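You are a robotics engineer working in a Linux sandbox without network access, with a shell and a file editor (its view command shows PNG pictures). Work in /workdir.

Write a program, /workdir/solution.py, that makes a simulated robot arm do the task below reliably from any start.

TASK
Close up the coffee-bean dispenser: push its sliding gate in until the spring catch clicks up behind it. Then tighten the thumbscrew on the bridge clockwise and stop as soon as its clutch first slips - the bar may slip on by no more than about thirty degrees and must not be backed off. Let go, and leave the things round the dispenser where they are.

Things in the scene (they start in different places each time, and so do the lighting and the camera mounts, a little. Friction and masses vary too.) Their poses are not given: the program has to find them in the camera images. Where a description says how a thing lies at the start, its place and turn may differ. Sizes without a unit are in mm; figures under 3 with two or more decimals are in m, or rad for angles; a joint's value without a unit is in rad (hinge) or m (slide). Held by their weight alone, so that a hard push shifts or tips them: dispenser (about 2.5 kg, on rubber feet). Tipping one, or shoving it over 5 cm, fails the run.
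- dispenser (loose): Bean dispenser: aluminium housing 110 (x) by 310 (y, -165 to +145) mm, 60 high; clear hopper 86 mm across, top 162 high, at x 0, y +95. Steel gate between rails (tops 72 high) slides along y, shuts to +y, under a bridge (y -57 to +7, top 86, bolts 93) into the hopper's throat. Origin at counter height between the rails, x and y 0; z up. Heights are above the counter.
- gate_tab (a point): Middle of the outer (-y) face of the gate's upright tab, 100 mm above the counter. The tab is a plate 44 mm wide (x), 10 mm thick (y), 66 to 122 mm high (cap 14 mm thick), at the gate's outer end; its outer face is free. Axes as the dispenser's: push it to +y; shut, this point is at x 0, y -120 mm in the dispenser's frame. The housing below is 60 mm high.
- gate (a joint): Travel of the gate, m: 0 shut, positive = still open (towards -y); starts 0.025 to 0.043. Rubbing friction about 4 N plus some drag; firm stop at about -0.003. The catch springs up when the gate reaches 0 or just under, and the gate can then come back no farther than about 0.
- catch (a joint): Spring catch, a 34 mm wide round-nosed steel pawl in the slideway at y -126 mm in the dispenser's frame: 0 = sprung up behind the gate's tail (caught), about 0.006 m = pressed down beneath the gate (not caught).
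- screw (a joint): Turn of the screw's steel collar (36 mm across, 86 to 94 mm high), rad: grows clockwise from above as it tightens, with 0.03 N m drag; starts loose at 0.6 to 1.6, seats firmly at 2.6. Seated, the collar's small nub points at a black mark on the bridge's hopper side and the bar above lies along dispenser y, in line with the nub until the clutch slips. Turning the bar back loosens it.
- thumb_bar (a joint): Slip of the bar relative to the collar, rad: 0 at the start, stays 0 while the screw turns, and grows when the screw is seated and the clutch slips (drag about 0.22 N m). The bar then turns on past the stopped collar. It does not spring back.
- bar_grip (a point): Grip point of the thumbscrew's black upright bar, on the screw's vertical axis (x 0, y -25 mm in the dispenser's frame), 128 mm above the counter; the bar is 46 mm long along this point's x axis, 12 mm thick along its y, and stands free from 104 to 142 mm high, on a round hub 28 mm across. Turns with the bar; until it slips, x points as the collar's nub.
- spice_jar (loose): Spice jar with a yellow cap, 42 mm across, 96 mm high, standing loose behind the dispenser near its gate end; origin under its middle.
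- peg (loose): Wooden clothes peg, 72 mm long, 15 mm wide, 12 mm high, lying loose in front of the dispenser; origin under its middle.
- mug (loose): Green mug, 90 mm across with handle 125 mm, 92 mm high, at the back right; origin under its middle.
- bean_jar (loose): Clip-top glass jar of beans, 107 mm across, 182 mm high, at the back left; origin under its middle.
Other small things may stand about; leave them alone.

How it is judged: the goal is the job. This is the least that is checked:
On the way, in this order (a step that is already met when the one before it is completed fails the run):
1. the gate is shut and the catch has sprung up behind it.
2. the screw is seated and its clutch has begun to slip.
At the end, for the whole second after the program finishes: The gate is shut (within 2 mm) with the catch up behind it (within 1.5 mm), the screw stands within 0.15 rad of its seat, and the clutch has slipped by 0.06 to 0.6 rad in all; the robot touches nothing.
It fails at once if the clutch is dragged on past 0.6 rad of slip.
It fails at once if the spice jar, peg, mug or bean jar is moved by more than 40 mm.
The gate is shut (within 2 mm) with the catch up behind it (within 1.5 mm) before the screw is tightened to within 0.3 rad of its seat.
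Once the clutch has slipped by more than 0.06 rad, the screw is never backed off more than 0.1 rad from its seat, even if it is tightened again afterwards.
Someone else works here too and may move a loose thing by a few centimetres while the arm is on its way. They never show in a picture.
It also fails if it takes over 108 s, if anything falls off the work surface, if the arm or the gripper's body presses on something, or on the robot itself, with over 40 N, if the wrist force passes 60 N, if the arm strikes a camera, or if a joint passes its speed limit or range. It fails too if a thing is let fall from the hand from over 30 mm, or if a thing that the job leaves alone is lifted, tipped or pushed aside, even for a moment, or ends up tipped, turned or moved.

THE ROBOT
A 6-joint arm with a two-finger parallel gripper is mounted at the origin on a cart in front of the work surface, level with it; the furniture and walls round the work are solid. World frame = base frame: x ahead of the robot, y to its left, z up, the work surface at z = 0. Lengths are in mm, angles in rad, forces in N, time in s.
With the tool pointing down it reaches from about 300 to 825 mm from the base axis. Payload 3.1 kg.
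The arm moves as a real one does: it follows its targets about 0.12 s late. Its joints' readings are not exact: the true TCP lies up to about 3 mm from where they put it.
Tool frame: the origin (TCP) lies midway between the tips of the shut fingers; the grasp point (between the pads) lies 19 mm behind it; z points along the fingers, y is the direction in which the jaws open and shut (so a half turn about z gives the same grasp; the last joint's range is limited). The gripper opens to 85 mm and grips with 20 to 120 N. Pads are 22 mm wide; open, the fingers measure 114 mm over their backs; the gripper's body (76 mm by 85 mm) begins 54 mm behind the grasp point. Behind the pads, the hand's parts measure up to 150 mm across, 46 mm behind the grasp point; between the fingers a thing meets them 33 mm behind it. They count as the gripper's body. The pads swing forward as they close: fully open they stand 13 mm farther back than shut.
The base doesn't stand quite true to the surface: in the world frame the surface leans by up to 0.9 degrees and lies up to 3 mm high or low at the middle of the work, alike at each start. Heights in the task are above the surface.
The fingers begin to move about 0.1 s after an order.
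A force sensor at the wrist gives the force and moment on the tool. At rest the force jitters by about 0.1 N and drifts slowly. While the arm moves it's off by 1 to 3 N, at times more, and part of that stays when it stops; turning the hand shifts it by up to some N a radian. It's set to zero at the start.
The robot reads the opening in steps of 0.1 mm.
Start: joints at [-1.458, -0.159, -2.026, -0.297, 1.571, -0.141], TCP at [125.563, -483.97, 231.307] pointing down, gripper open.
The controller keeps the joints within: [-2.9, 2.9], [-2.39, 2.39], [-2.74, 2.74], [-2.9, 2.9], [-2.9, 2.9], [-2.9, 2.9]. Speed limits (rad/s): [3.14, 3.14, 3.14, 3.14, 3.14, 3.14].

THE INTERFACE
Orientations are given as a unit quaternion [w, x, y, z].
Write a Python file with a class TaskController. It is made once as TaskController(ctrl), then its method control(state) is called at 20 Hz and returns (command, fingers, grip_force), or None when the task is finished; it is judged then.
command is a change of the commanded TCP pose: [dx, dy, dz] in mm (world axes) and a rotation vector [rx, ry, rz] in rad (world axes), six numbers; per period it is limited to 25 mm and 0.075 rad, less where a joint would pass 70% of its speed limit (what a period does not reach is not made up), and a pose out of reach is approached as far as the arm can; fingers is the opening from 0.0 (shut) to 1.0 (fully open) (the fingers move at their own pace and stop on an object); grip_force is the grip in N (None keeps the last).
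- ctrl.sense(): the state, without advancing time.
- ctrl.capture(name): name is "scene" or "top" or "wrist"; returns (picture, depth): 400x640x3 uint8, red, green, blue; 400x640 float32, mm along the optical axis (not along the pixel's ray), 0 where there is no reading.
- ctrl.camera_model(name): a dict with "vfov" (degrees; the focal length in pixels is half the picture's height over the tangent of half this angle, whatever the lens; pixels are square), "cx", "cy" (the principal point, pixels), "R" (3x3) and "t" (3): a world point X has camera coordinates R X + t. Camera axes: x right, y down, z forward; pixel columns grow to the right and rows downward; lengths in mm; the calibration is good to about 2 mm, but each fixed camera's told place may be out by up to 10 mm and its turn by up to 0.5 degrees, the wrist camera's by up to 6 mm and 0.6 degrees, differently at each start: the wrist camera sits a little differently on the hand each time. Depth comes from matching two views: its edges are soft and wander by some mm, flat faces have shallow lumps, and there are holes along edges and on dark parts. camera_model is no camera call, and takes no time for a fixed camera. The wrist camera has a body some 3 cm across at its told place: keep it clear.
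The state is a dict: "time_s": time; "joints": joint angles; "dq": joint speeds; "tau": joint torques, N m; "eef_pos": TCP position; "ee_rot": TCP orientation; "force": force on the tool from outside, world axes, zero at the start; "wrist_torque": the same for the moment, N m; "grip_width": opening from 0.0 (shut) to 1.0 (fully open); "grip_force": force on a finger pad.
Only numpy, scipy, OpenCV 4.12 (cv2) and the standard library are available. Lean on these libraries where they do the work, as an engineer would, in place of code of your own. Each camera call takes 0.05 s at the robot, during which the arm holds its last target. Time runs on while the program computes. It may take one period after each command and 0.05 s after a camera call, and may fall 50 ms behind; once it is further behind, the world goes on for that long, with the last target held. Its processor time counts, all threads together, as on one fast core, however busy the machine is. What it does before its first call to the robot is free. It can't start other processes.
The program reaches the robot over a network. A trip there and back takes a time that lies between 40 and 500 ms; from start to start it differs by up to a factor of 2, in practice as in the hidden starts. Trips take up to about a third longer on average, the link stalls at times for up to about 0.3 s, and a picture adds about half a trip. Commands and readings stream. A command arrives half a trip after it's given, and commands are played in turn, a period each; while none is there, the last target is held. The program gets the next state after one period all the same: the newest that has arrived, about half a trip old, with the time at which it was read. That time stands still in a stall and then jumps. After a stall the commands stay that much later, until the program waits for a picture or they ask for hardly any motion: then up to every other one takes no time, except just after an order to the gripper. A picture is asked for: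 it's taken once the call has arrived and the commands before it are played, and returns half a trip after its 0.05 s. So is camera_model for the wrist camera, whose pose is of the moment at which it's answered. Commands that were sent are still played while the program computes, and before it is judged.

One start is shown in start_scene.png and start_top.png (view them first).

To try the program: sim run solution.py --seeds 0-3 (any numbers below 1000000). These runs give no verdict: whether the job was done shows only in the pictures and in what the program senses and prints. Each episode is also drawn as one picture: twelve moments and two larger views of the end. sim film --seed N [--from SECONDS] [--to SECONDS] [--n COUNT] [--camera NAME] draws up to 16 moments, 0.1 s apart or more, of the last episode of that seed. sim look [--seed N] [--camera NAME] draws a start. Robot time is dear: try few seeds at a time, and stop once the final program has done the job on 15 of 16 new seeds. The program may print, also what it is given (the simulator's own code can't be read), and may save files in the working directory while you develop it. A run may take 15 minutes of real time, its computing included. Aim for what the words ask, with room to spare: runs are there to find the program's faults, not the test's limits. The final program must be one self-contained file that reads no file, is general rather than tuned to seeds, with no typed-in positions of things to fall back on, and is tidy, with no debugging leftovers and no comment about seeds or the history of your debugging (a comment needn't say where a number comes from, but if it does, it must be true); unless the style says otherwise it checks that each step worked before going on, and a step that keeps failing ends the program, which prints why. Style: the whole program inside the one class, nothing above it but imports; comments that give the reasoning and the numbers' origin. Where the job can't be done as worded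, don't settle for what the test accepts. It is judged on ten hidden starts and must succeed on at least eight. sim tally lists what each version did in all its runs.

View /workdir/start_scene.png

View /workdir/start_top.png

```bash
cd /workdir; ls -la; sim --help; sim run --help; sim film --help; sim look --help; nproc; python3 -c "import numpy, scipy, cv2; print(numpy.__version__, scipy.__version__, cv2.__version__)"; python3 -c "import matplotlib"
```

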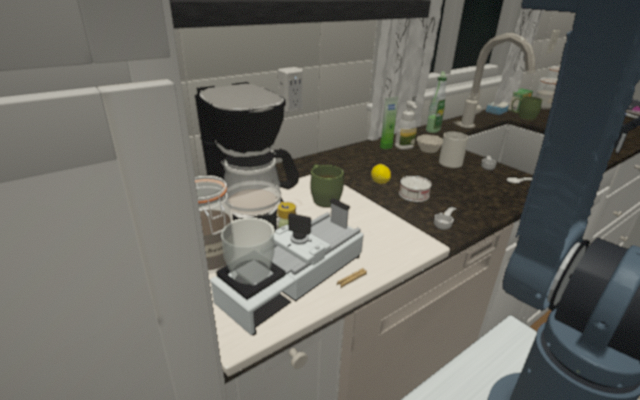

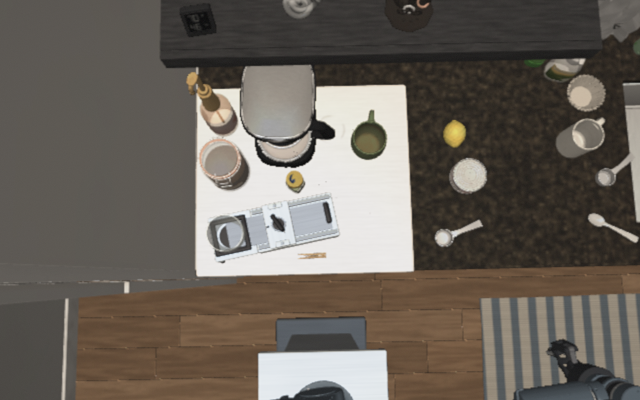

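```text
total 656
drwxr-xr-x  3 agent agent   4096 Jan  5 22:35 .
drwxr-xr-x 23 root  root    4096 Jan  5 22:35 ..
drwxr-xr-x  2 agent agent   4096 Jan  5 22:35 pics
-rw-r--r--  1 agent agent 363962 Jan  1  1970 start_scene.png
-rw-r--r--  1 agent agent 291214 Jan  1  1970 start_top.png
usage: sim [-h] {run,look,film,tally} ...

positional arguments:
  {run,look,film,tally}

options:
  -h, --help            show this help message and exit
usage: sim run [-h] [--seeds SEEDS] [--film] program

positional arguments:
  program

options:
  -h, --help     show this help message and exit
  --seeds SEEDS
  --film
usage: sim film [-h] [--seed SEED] [--from START] [--to STOP] [--n N]
                [--camera CAMERA]

options:
  -h, --help       show this help message and exit
  --seed SEED
  --from START
  --to STOP
  --n N
  --camera CAMERA
usage: sim look [-h] [--seed SEED] [--camera CAMERA]

options:
  -h, --help       show this help message and exit
  --seed SEED
  --camera CAMERA
4
2.3.5 1.16.1 4.12.0
Traceback (most recent call last):
  File "<string>", line 1, in <module>
    import matplotlib
ModuleNotFoundError: No module named 'matplotlib'
```

```bash
cd /workdir; for s in 1 2 3 4 5 6; do sim look --seed $s --camera top; done; sim look --seed 1 --camera wrist; ls pics; sim tally
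```

```text
picture: /workdir/pics/look_1.png
picture: /workdir/pics/look_2.png
picture: /workdir/pics/look_3.png
picture: /workdir/pics/look_4.png
picture: /workdir/pics/look_5.png
picture: /workdir/pics/look_6.png
picture: /workdir/pics/look_7.png
look_1.png
look_2.png
look_3.png
look_4.png
look_5.png
look_6.png
look_7.png
no runs yet
```

```bash
cd /workdir; python3 -c "
import cv2,numpy as np
im=[cv2.imread(f'pics/look_{i}.png') for i in range(1,7)]
print(im[0].shape)
c=[cv2.resize(i[50:300,160:460],None,fx=2,fy=2,interpolation=cv2.INTER_CUBIC) for i in im]
cv2.imwrite('pics/m.png',np.vstack([np.hstack(c[:3]),np.hstack(c[3:])]))"
```

View /workdir/pics/m.png

View /workdir/pics/look_7.png

```text
(400, 640, 3)
```

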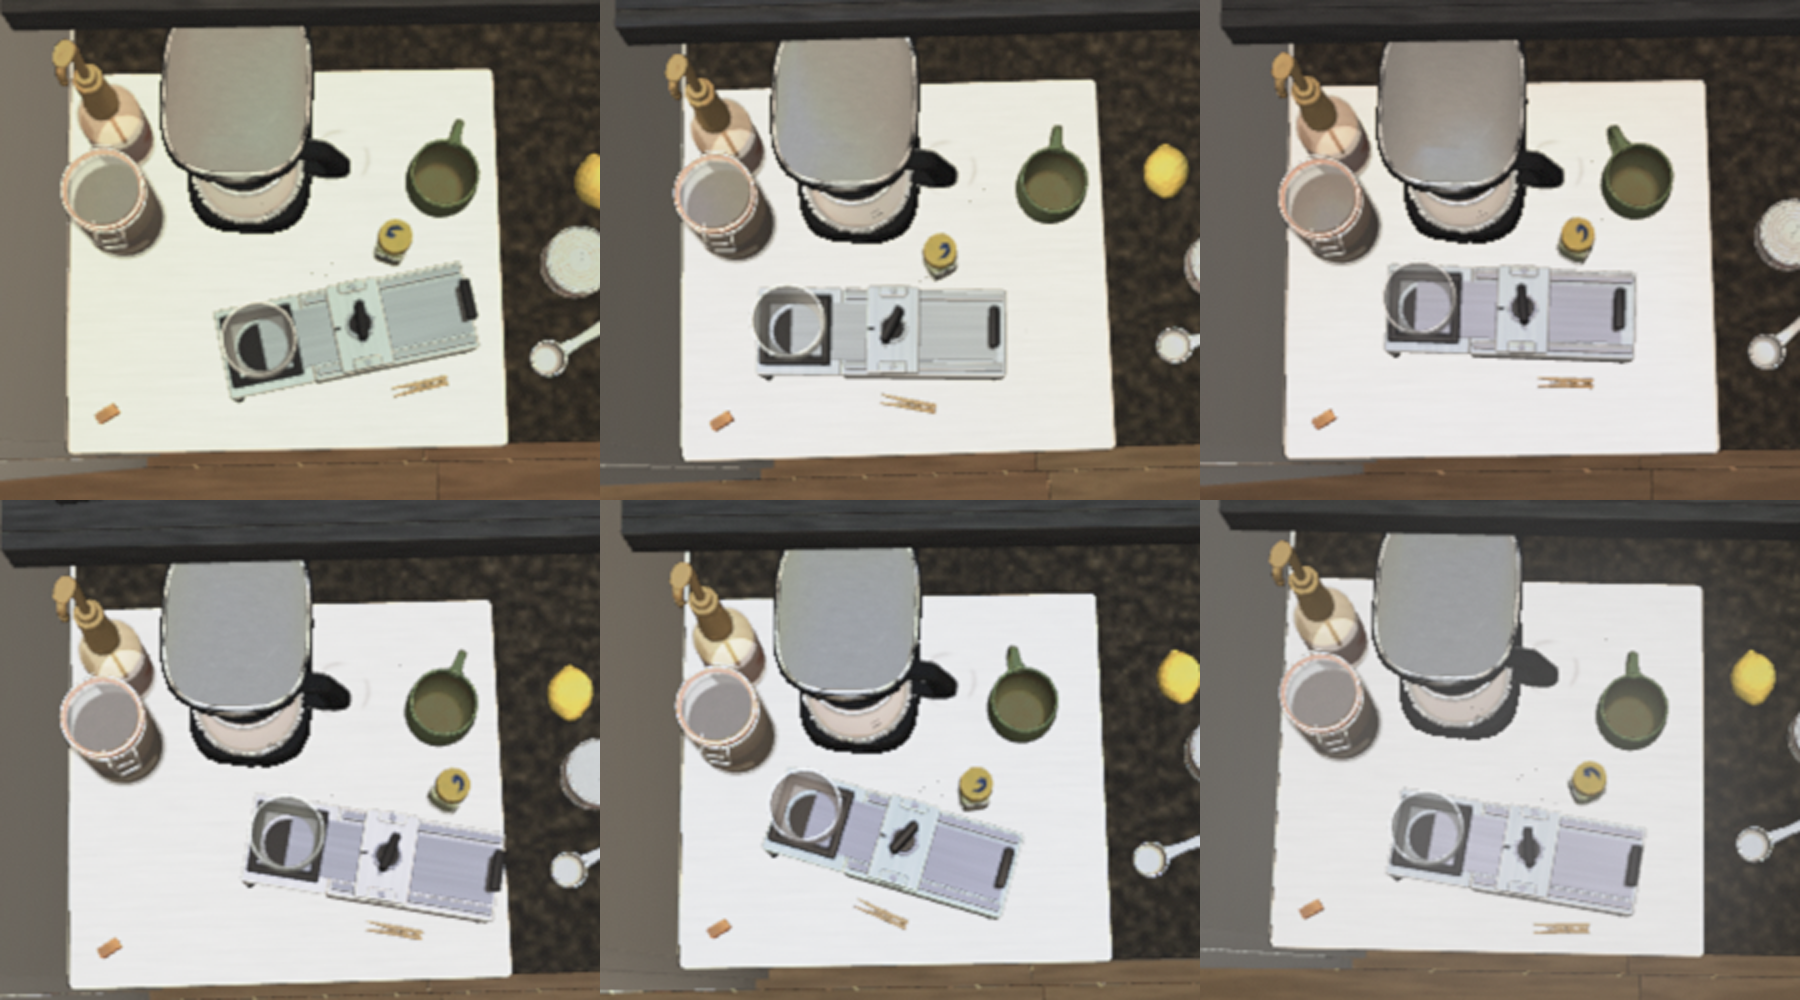

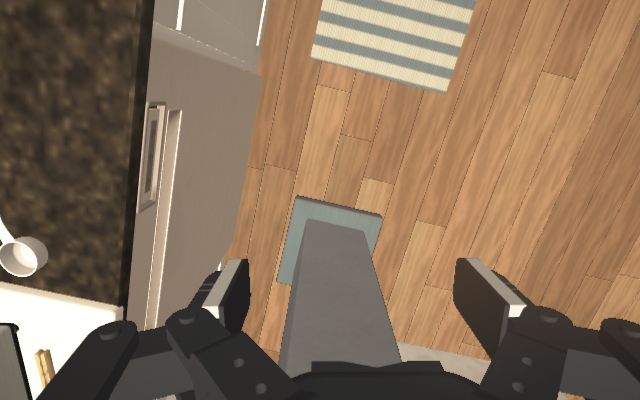

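```bash
cd /workdir; mkdir -p data; cat > probe0.py <<'E'
import numpy as np, pickle, time
class TaskController:
    def __init__(s, ctrl):
        s.c=ctrl
    def control(s, st):
        print(st)
        d={'st':st}
        for n in ('scene','top','wrist'):
            d[n]=(s.c.capture(n), s.c.camera_model(n)); print(n,d[n][1], s.c.sense()['time_s'])
        pickle.dump(d,open('data/p0_%d.pkl'%(time.time()*1000%1e8),'wb'))
        return None
E
sim run probe0.py --seeds 1-1; ls data
```

```text
seed 1: ran (2.76 s)
  peaks (forces smoothed over 0.04 s; joint_speed as a share of its limit): {'wrist_N': 0.04, 'joint_speed': 0.0}
  printed:
    {'time_s': 0.0, 'joints': array([-1.46089283, -0.1584886 , -2.03289756, -0.28928552,  1.57191089,
           -0.14099641]), 'dq': array([ 0.00061436, -0.000591  , -0.00287617, -0.00068217,  0.00319884,
            0.00245753]), 'tau': array([  0.15793216, -23.57431479,  18.21503196,  -4.44177857,
             0.0429711 ,   0.03233309]), 'eef_pos': array([ 123.97711657, -480.29571758,  226.04448852]), 'ee_rot': array([-0.00553136,  0.79000114, -0.61306327, -0.00458587]), 'force': array([0., 0., 0.]), 'wrist_torque': array([0.00685869, 0.0045722 , 0.00258443]), 'grip_force': 0.0, 'grip_width': 0.9997306791569086}
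    scene {'vfov': 54.14248752714291, 'cx': 317.67294126012416, 'cy': 198.8180156325748, 'R': array([[-0.5962675 , -0.80278514,  0.00104351],
           [-0.41482565,  0.30699775, -0.85654659],
           [ 0.68730252, -0.51116377, -0.51606865]]), 't': array([350.10411736, 297.40184929, 526.09506202])} 0.2833
    top {'vfov': 39.76555904847195, 'cx': 317.00304337159946, 'cy': 201.8202401694903, 'R': array([[-0.01898742, -0.99979364,  0.00722249],
           [-0.99196795,  0.01793428, -0.12521163],
           [ 0.12505626, -0.00954192, -0.99210377]]), 't': array([  23.85937875,  512.11001026, 1340.35637611])} 0.6167
    wrist {'vfov': 60.76652939101219, 'cx': 319.59103707249636, 'cy': 198.21475665104265, 'R': array([[-0.96894328, -0.2472629 , -0.00315793],
           [-0.23827607,  0.93015924,  0.27933546],
           [-0.06613191,  0.27141267, -0.96018838]]), 't': array([ 20.24239675, 439.72692318, 508.87680954])} 1.35
1 run
p0_88665859.pkl
```

```bash
cd /workdir; cat > util.py <<'E'
import numpy as np, cv2, pickle
from scipy.spatial.transform import Rotation as Rot
np.set_printoptions(precision=3,suppress=True,linewidth=200)
def cloud(dep,m):
    f=200/np.tan(np.radians(m['vfov'])/2)
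    v,u=np.mgrid[:400,:640]
    P=np.stack([(u-m['cx'])/f*dep,(v-m['cy'])/f*dep,dep],-1)
    return (P-m['t'])@m['R']
def rot(q): return Rot.from_quat(q,scalar_first=True).as_matrix()
def hcol(z,ok,lo,hi):
    c=cv2.applyColorMap(np.clip((z-lo)/(hi-lo)*255,0,255).astype(np.uint8),cv2.COLORMAP_TURBO); c[~ok]=0; return c
E
python3 -c "
from util import *
import glob
d=pickle.load(open(glob.glob('data/p0*')[0],'rb'))
st=d['st'];R=rot(st['ee_rot']);print(R)
for n in ('scene','top','wrist'):
    m=d[n][1];print(n,-m['R'].T@m['t'])
m=d['wrist'][1];print(R.T@(-m['R'].T@m['t']-st['eef_pos']));print(R.T@m['R'].T)
o=[]
for n in ('scene','top'):
    (im,dep),m=d[n];W=cloud(dep,m);o.append(np.hstack([im[...,::-1],hcol(W[...,2],dep>0,-20,600)]))
c=np.hstack([im[130:290,230:430,::-1],hcol(W[...,2],dep>0,-10,170)[130:290,230:430]])
o.append(cv2.resize(c,None,fx=3.2,fy=3.2,interpolation=0))
cv2.imwrite('pics/m.png',np.vstack(o))
for p in [(30,300),(55,300),(100,280),(130,280),(200,100),(200,180),(260,100),(260,300),(270,400),(100,400)]: print(p,W[p])
"
```

View /workdir/pics/m.png

```text
[[ 0.248 -0.969 -0.   ]
 [-0.969 -0.248  0.014]
 [-0.014 -0.003 -1.   ]]
scene [-29.461 458.677 525.874]
top [ 340.83    27.46  1393.722]
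wrist [ 158.043 -542.126  365.85 ]
[  66.385  -18.086 -140.695]
[[-0.001 -0.964 -0.266]
 [ 1.    -0.001 -0.   ]
 [ 0.    -0.266  0.964]]
(30, 300) [759.133  42.526 474.449]
(55, 300) [715.887  43.307 469.013]
(100, 280) [686.851  87.996 307.912]
(130, 280) [625.769  88.91  303.428]
(200, 100) [447.77  328.907 610.388]
(200, 180) [512.625 334.938 110.69 ]
(260, 100) [362.976 330.117 600.533]
(260, 300) [370.475  59.619  -7.031]
(270, 400) [ 340.83    27.46  1393.722]
(100, 400) [ 782.18  -208.375   -7.676]
```

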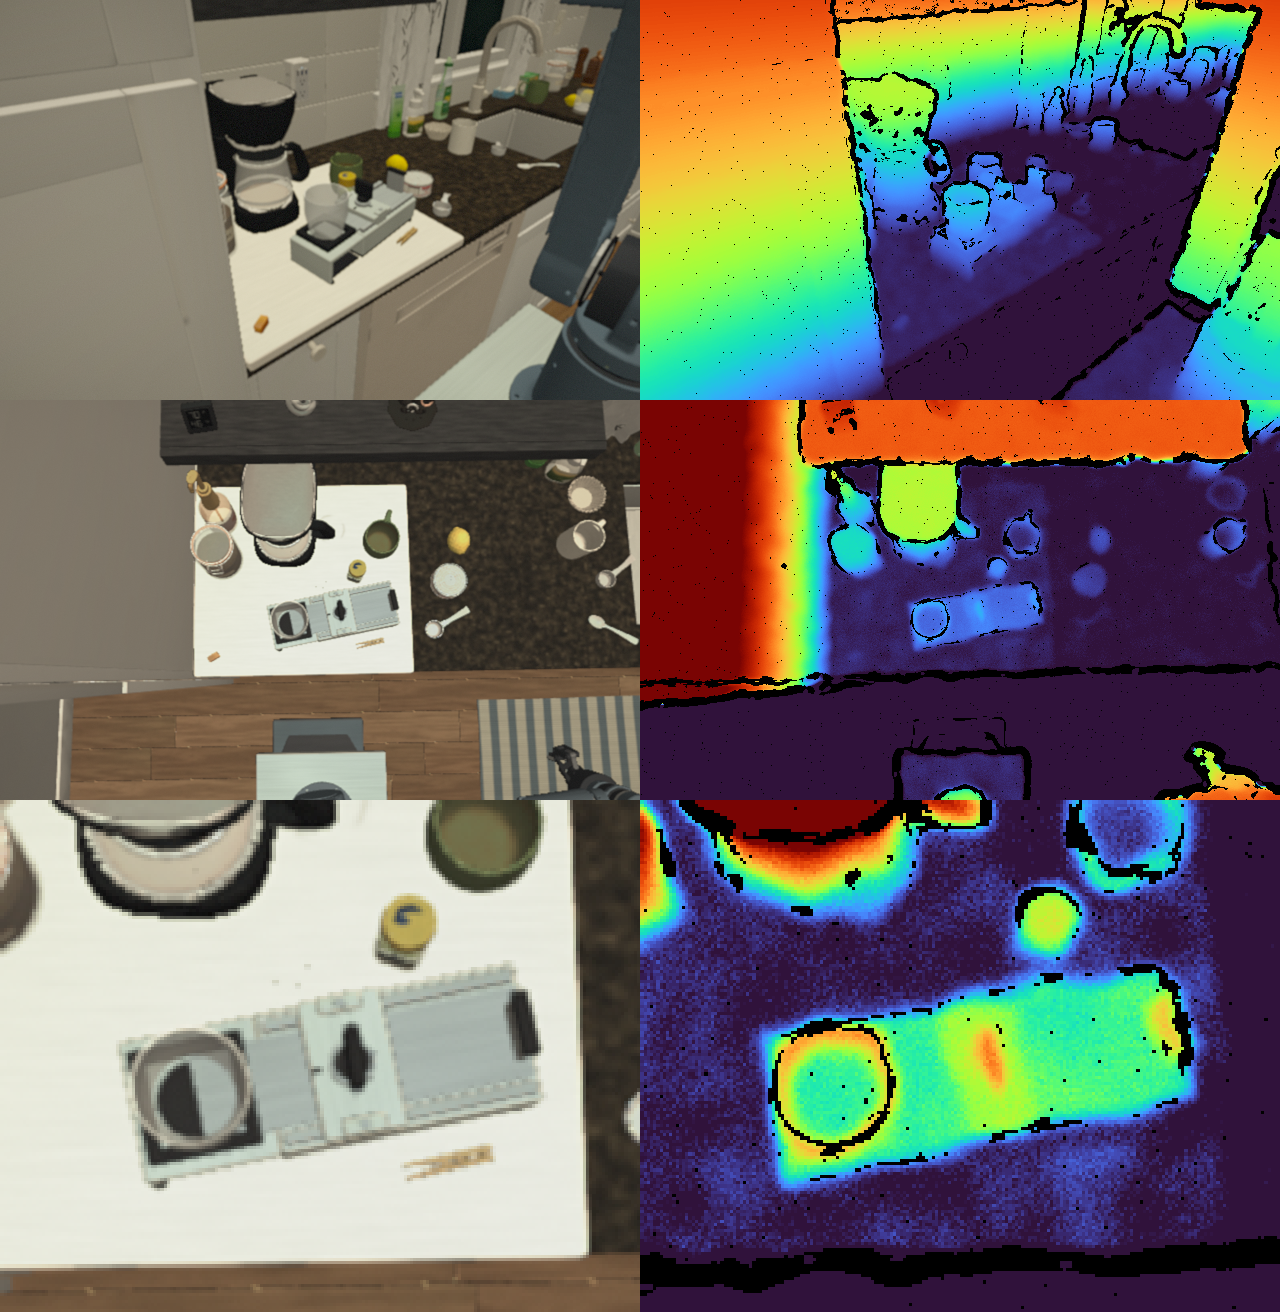

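```bash
cd /workdir; cat > probe1.py <<'E'
import numpy as np, pickle, time, cv2
from scipy.spatial.transform import Rotation as Rot
class TaskController:
    def __init__(s, ctrl):
        s.c=ctrl; s.g=s.run(); s.d={}
    def control(s, st):
        s.st=st
        return next(s.g,None)
    def cloud(s,dep,m):
        f=200/np.tan(np.radians(m['vfov'])/2)
        v,u=np.mgrid[:400,:640]
        return (np.stack([(u-m['cx'])/f*dep,(v-m['cy'])/f*dep,dep],-1)-m['t'])@m['R']
    def coarse(s,dep,m):
        P=s.cloud(dep,m)[dep>0]; c=4.0
        i=np.round((P[:,:2]-[100,-600])/c).astype(int); ok=(i>=0).all(1)&(i<[200,300]).all(1)
        H=np.zeros((200,300),np.float32); np.maximum.at(H,tuple(i[ok].T),np.clip(P[ok,2],0,170))
        H=cv2.morphologyEx(H,cv2.MORPH_CLOSE,np.ones((3,3)))
        X,Y=np.mgrid[-48:49,-48:49]*c; best=[]
        for a in np.radians(np.arange(-60,61,4)):
            x=X*np.cos(a)+Y*np.sin(a); y=-X*np.sin(a)+Y*np.cos(a)
            T=np.zeros(x.shape,np.float32); T[(abs(x)<55)&(abs(y+10)<155)]=66; T[(abs(x)<55)&(abs(y+25)<32)]=88
            T[abs(np.hypot(x,y-95)-38)<6]=120
            M=((abs(x)<72)&(abs(y+10)<172)).astype(np.float32)
            r=cv2.matchTemplate(H,T,cv2.TM_SQDIFF,mask=M)/M.sum(); k=np.unravel_index(r.argmin(),r.shape)
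            best.append((r.min()**.5,a,(np.array(k)+48)*c+[100,-600]))
        return min(best,key=lambda b:b[0])
    def down(s,h): return Rot.from_euler('z',h)*Rot.from_euler('x',np.pi)
    def move(s,p,h,v=200,w=1.0):
        p0=s.st['eef_pos']; R0=Rot.from_quat(s.st['ee_rot'],scalar_first=True)
        d=np.r_[p-p0,(s.down(h)*R0.inv()).as_rotvec()]
        n=int(max(4,1.57*20*max(np.linalg.norm(d[:3])/v,np.linalg.norm(d[3:])/w)))
        for k in np.diff(-np.cos(np.linspace(0,np.pi,n+1))/2): yield d*k,s.f,20
        s.c.camera_model('wrist')
        for k in range(10): yield np.zeros(6),s.f,20
        print(round(s.st['time_s'],2),'err',(s.st['eef_pos']-p).round(2),(s.down(h)*Rot.from_quat(s.st['ee_rot'],scalar_first=True).inv()).as_rotvec().round(4),s.st['force'].round(2),s.st['wrist_torque'].round(3),s.st['joints'].round(2))
    def snap(s,k,n='wrist'):
        s.d[k]=(s.c.capture(n),s.c.camera_model(n),s.c.sense())
    def run(s):
        s.f=1.0
        s.snap('top','top'); e,a,o=s.coarse(s.d['top'][0][1],s.d['top'][1]); print(e,a,o)
        W=lambda x,y,z: np.r_[o+[x*np.cos(a)-y*np.sin(a),x*np.sin(a)+y*np.cos(a)],z]
        yield from s.move(np.array([380,-300,260.]),-0.7)
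        for k,p,h in [('A',W(-50,-45,210),a),('A2',W(0,-25,185),a),('B0',W(0,-25,185),a-np.pi/2),('B',W(0,-25,230),a-np.pi/2),('B2',W(0,-130,190),a-np.pi/2),('B3',W(0,-190,150),a-np.pi/2)]:
            yield from s.move(p,h); s.snap(k)
        s.f=0
        yield from s.move(W(0,-190,150),a); s.snap('C')
        pickle.dump(s.d,open('data/p1_%d.pkl'%(time.time()*1000%1e8),'wb'))
E
sim run probe1.py --seeds 4-4; cat > show.py <<'E'
from util import *
import glob,sys
d=pickle.load(open(sorted(glob.glob('data/p1*'))[-1],'rb'))
o=[]
for k in ('A','A2','B0','B','B2','C'):
    (im,dep),m,st=d[k];W=cloud(dep,m);o.append(np.vstack([im[...,::-1],hcol(W[...,2],dep>0,-10,170)]))
cv2.imwrite('pics/m.png',np.vstack([np.hstack(o[:3]),np.hstack(o[3:])]))
E
python3 show.py
```

View /workdir/pics/m.png

```text
seed 4: ran (24.17 s, 0.13 s of it while the program computed)
  peaks (forces smoothed over 0.04 s; joint_speed as a share of its limit): {'wrist_N': 2.76, 'joint_speed': 0.32}
  printed:
    19.363882 -0.20943951023931956 [488. -52.]
    3.65 err [ 1.54 -3.7   5.23] [ 0.0113  0.0088 -0.0028] [ 0.27  0.04 -0.13] [ 0.02  -0.009 -0.002] [-0.82 -0.23 -2.   -0.21  1.57 -0.12]
    6.39 err [0.38 1.42 0.1 ] [-0.001   0.0006 -0.0029] [ 0.32 -0.35  0.11] [-0.005 -0.008  0.005] [-0.36 -0.34 -2.23 -0.31  1.57 -0.15]
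    8.21 err [-0.94 -2.14 -0.48] [ 0.0033 -0.002   0.0035] [ 0.42 -0.11 -0.12] [ 0.012 -0.01   0.005] [-0.3  -0.14 -2.15 -0.44  1.57 -0.09]
    12.16 err [0.71 0.68 0.34] [ 0.0015  0.0021 -0.0006] [ 0.03  0.12 -0.04] [ 0.01   0.002 -0.001] [-0.3  -0.14 -2.15 -0.44  1.57  1.48]
    13.91 err [ 0.02  0.96 -0.32] [-0.0006 -0.0003 -0.0001] [-0.04  0.09 -0.11] [ 0.015 -0.008 -0.002] [-0.3  -0.19 -2.06 -0.29  1.57  1.48]
    16.19 err [-0.6  -2.17  0.57] [0.0012 0.0002 0.0024] [-0.25  0.05  0.05] [0.009 0.006 0.002] [-0.52 -0.13 -2.12 -0.42  1.57  1.27]
    18.13 err [-0.04  0.2  -0.02] [-0.0004  0.0003 -0.0001] [0.03 0.25 0.06] [ 0.021 -0.003  0.003] [-0.63 -0.02 -2.15 -0.56  1.57  1.15]
    22.07 err [ 0.46  1.25 -0.35] [-0.0007 -0.0002 -0.0021] [0.39 0.15 0.3 ] [ 0.019 -0.016  0.003] [-0.62 -0.02 -2.15 -0.56  1.57 -0.42]
seed 4 drawn, picture: /workdir/pics/film_2_4.png
1 run
```

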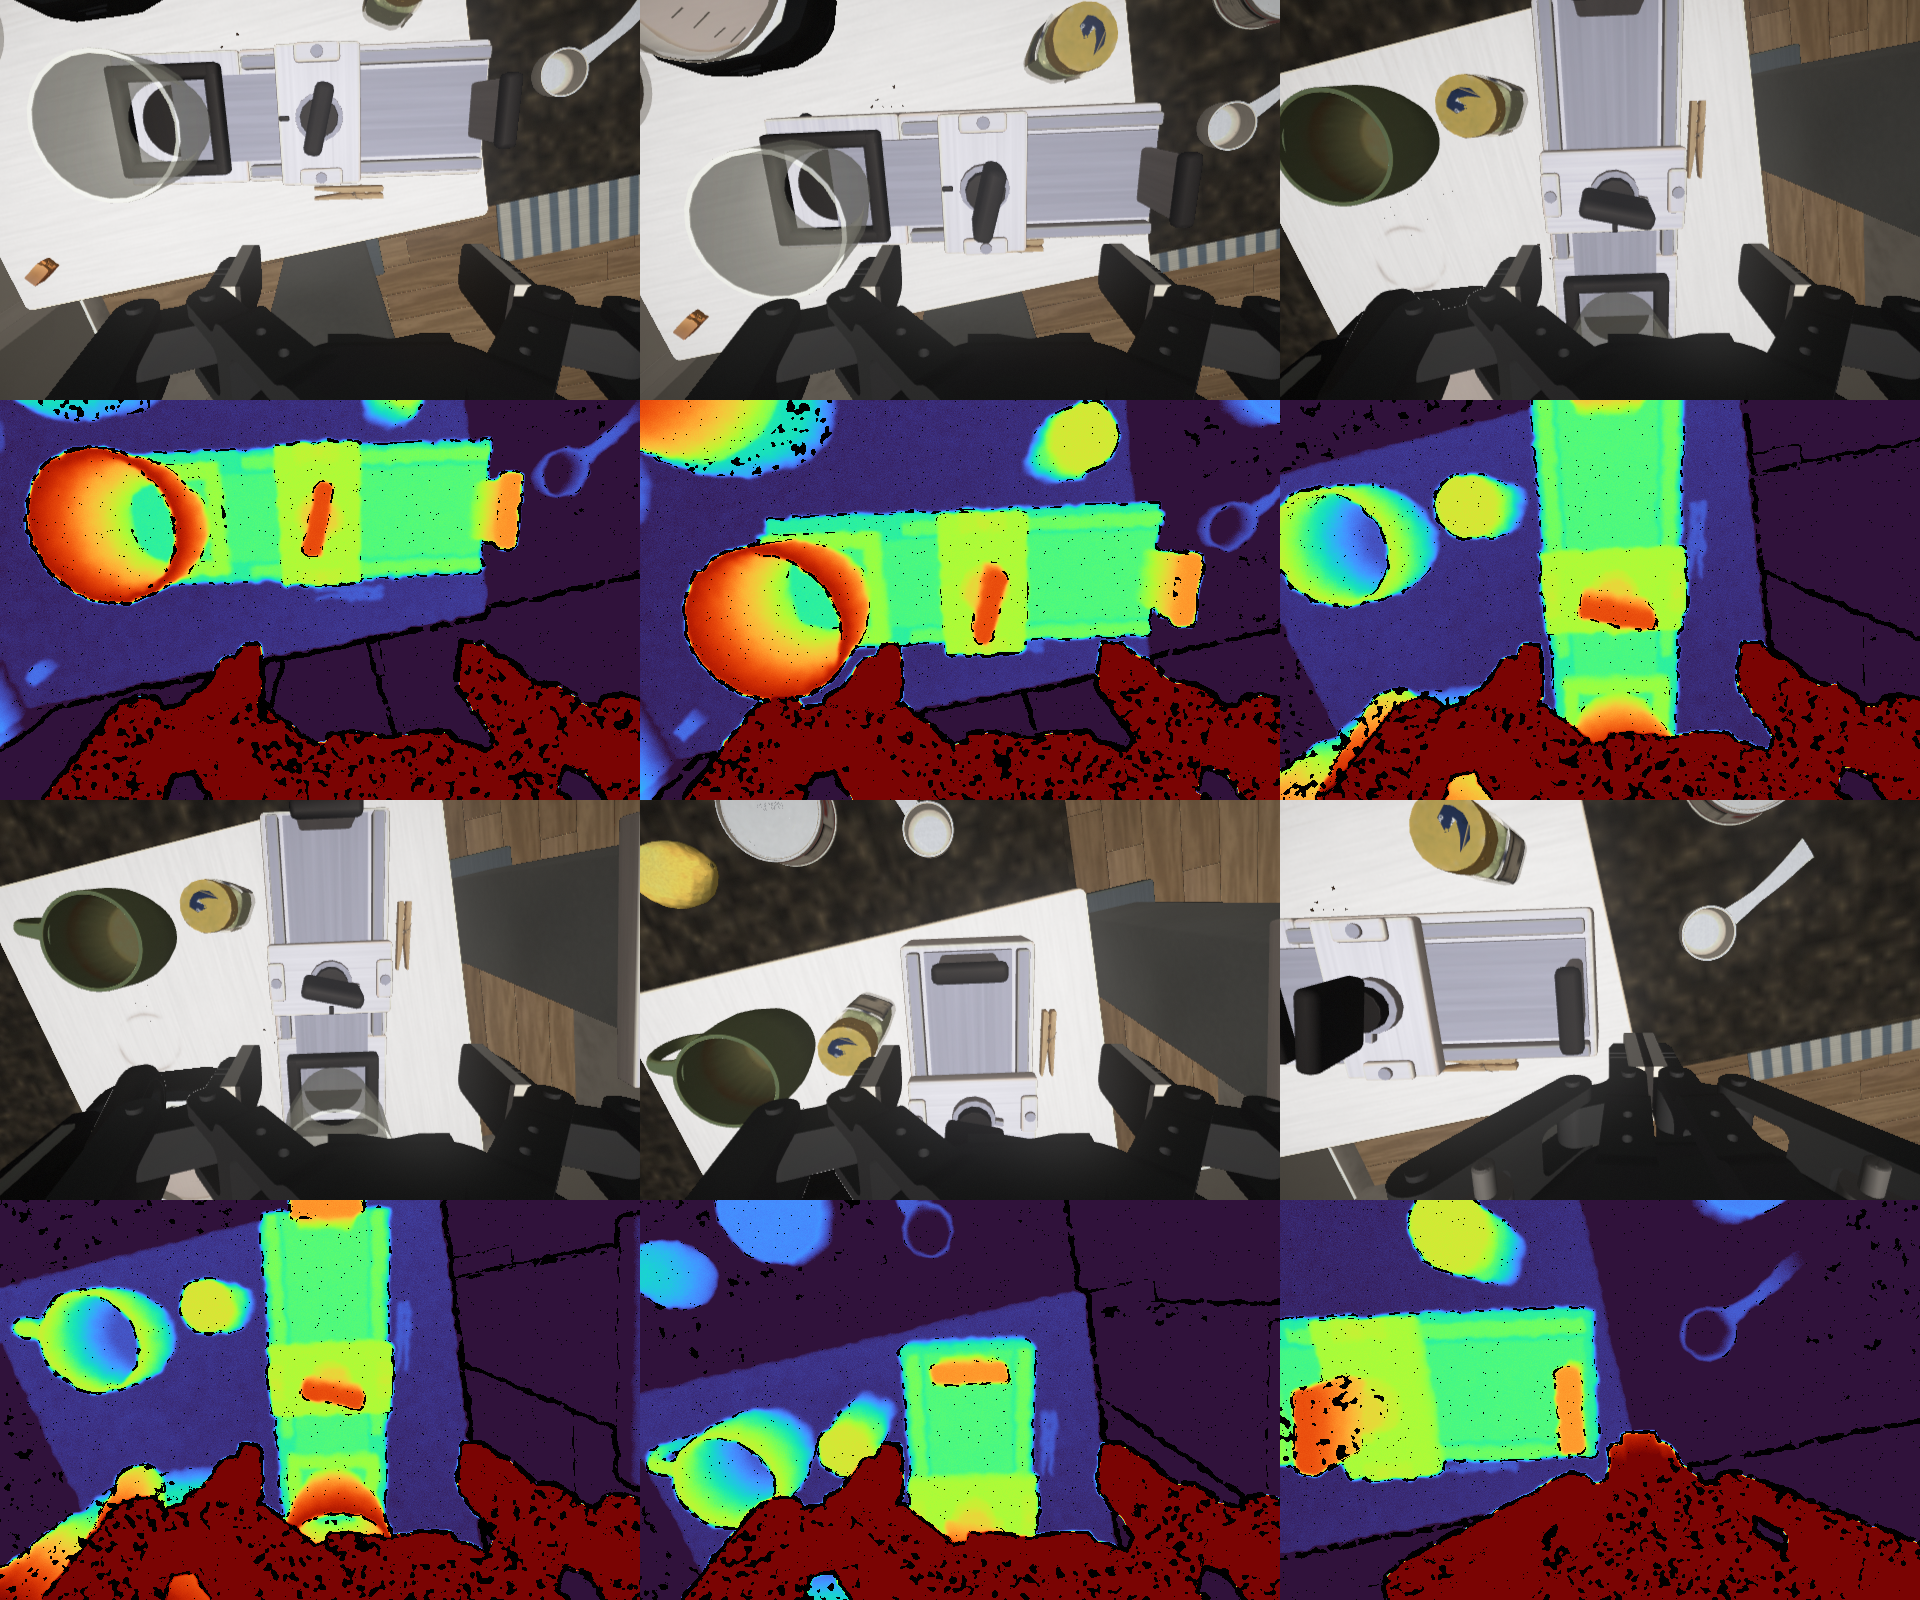

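```bash
cd /workdir; cat > an1.py <<'E'
from util import *
import glob
from scipy import ndimage as ndi
d=pickle.load(open(sorted(glob.glob('data/p1*'))[-1],'rb'))
a=-0.2094;o=np.array([488,-52.]);R2=np.array([[np.cos(a),-np.sin(a)],[np.sin(a),np.cos(a)]])
out=[]
for k in ('A','A2','B0','B','B2','B3','C'):
    (im,dep),m,st=d[k];W=cloud(dep,m);L=(W[...,:2]-o)@R2;z=W[...,2];ok=dep>0
    R=rot(st['ee_rot']);print(k,'cam',R.T@(-m['R'].T@m['t']-st['eef_pos']))
    for nm,c,r,h in(('bar',(0,-25),35,142),('cap',(0,-150),40,122),('bridge',(0,-25),70,86),('gate',(0,-100),25,66)):
        s=ok&(np.linalg.norm(L-c,axis=-1)<r)&(abs(z-h)<12)
        if s.sum()<100: continue
        t=np.median(z[s]); s&=abs(z-t)<4
        P=L[s];rc=cv2.minAreaRect(P.astype(np.float32));w,V=np.linalg.eigh(np.cov(P.T))
        print('  ',nm,s.sum(),'z %.1f'%np.median(z[s]),P.mean(0),np.r_[rc[0],rc[1],rc[2]],'pca %.1f'%np.degrees(np.arctan(V[1,1]/V[0,1])))
    s=ok&(abs(z-3)<8)&(im.min(-1)>180);P=W[s];print('   plane',np.linalg.lstsq(np.c_[P[:,:2]-o,np.ones(len(P))],P[:,2],rcond=None)[0])
    if k in('A','A2','B0'):
        c={'A':(118,320),'A2':(195,345),'B0':(195,340)}[k];sl=np.s_[c[0]-80:c[0]+80,c[1]-80:c[1]+80]
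        out.append(cv2.resize(np.vstack([im[sl][...,::-1],hcol(z,ok,60,150)[sl]]),None,fx=3.5,fy=3.5,interpolation=0))
cv2.imwrite('pics/m.png',np.hstack(out))
(im,dep),m,st=d['top'];W=cloud(dep,m)[dep>0]
for y in range(-80,200,20):
    print(y,[ (np.percentile(q[:,0],2).round() if len(q:=W[(abs(W[:,1]-y)<10)&(W[:,2]>lo)&(W[:,2]<hi)&(W[:,0]>540)])>3 else None) for lo,hi in((130,200),(200,400),(400,700))])
E
python3 an1.py
```

View /workdir/pics/m.png

View /workdir/pics/film_2_4.png

```text
A cam [  66.407  -18.084 -140.643]
   bar 1045 z 138.1 [  7.014 -25.68 ] [  7.09  -25.727  10.167  43.524  77.345] pca -11.7
   cap 1358 z 119.8 [  12.145 -150.108] [  11.925 -151.972   46.584   15.246    1.258] pca 2.1
   bridge 7947 z 83.9 [ 11.314 -26.426] [  6.539 -26.121 106.268  63.135   1.228] pca 2.8
   gate 2959 z 64.5 [  0.535 -99.997] [   0.18  -100.109   49.594   49.164    3.726] pca 84.8
   plane [-0.004 -0.009 -1.856]
A2 cam [  66.407  -18.083 -140.641]
   bar 1174 z 137.4 [ 10.071 -25.429] [  8.05  -25.311  11.32   43.77   78.3  ] pca -11.4
   cap 1420 z 118.9 [  14.564 -149.841] [  13.197 -151.909   46.041   14.913    2.828] pca 2.9
   bridge 8210 z 83.2 [ 15.588 -25.255] [  7.197 -26.302 107.397  63.41    1.616] pca 2.5
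   gate 3026 z 63.8 [  0.653 -99.997] [   0.121 -100.059   48.85    49.703    1.093] pca -82.6
   plane [-0.006 -0.006 -2.529]
B0 cam [  66.406  -18.09  -140.648]
   bar 1260 z 137.6 [  9.142 -29.038] [  8.104 -28.037  12.678  44.111  76.533] pca -12.1
   bridge 7305 z 83.5 [  9.152 -34.626] [  8.602 -27.079 105.009  64.847   3.208] pca 4.7
   gate 3769 z 64.0 [   0.336 -100.52 ] [   0.008 -100.086   49.662   49.183   89.611] pca 84.3
   plane [ 0.    -0.008 -2.584]
B cam [  66.407  -18.089 -140.64 ]
   bar 802 z 138.0 [  9.092 -29.618] [  8.999 -28.731  11.768  42.032  78.181] pca -11.3
   cap 1084 z 120.3 [  14.416 -152.678] [  13.709 -152.748   45.58    10.032    0.039] pca 0.4
   bridge 5635 z 84.1 [  9.356 -33.195] [  9.018 -28.387 107.193  63.005   2.191] pca 4.8
   gate 2754 z 64.5 [   0.205 -100.458] [ -0.202 -99.823  49.341  49.432  89.777] pca -88.0
   plane [ 0.    -0.008 -2.066]
B2 cam [  66.407  -18.089 -140.644]
   cap 1266 z 119.3 [  12.17  -155.609] [  12.    -155.295   48.008   12.804    1.042] pca 1.2
   bridge 4663 z 83.2 [  4.04  -43.033] [  6.452 -37.755  52.024 106.688  87.141] pca -4.4
   gate 2650 z 63.8 [   0.09  -100.588] [ -0.072 -99.911  49.472  49.408  89.44 ] pca -60.5
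   plane [-0.    -0.008 -2.567]
B3 cam [  66.426  -18.078 -140.633]
   cap 1654 z 118.5 [  11.341 -156.965] [  10.521 -148.25    47.064   30.425    7.158] pca 1.8
   gate 2022 z 63.1 [   0.103 -100.003] [   0.048 -100.461   49.755   34.903    9.737] pca 3.2
   plane [-0.003 -0.018 -4.582]
C cam [  66.405  -18.09  -140.641]
   bar 2147 z 136.3 [  7.766 -30.407] [  5.535 -27.696  15.661  45.551  78.243] pca -12.2
   cap 1753 z 118.7 [  12.322 -154.572] [  -0.344 -166.827   44.467   66.779   83.544] pca 3.3
   bridge 10656 z 82.4 [ 12.069 -35.262] [  3.877 -12.148 107.4    98.333   1.597] pca 6.6
   gate 3890 z 63.2 [   0.506 -100.022] [  0.101 -99.941  49.612  49.665  18.886] pca 85.6
   plane [-0.008 -0.013 -3.496]
-80 [np.float64(813.0), np.float64(732.0), np.float64(712.0)]
-60 [np.float64(807.0), np.float64(743.0), np.float64(717.0)]
-40 [None, np.float64(739.0), np.float64(719.0)]
-20 [np.float64(670.0), None, np.float64(719.0)]
0 [np.float64(669.0), np.float64(700.0), np.float64(722.0)]
20 [np.float64(665.0), np.float64(643.0), np.float64(718.0)]
40 [np.float64(633.0), np.float64(625.0), np.float64(720.0)]
60 [np.float64(626.0), np.float64(614.0), np.float64(721.0)]
80 [np.float64(623.0), np.float64(614.0), np.float64(718.0)]
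100 [np.float64(623.0), np.float64(616.0), np.float64(718.0)]
120 [np.float64(629.0), np.float64(621.0), np.float64(717.0)]
140 [np.float64(638.0), np.float64(630.0), np.float64(718.0)]
160 [np.float64(648.0), np.float64(650.0), np.float64(719.0)]
180 [np.float64(677.0), np.float64(736.0), np.float64(719.0)]
```

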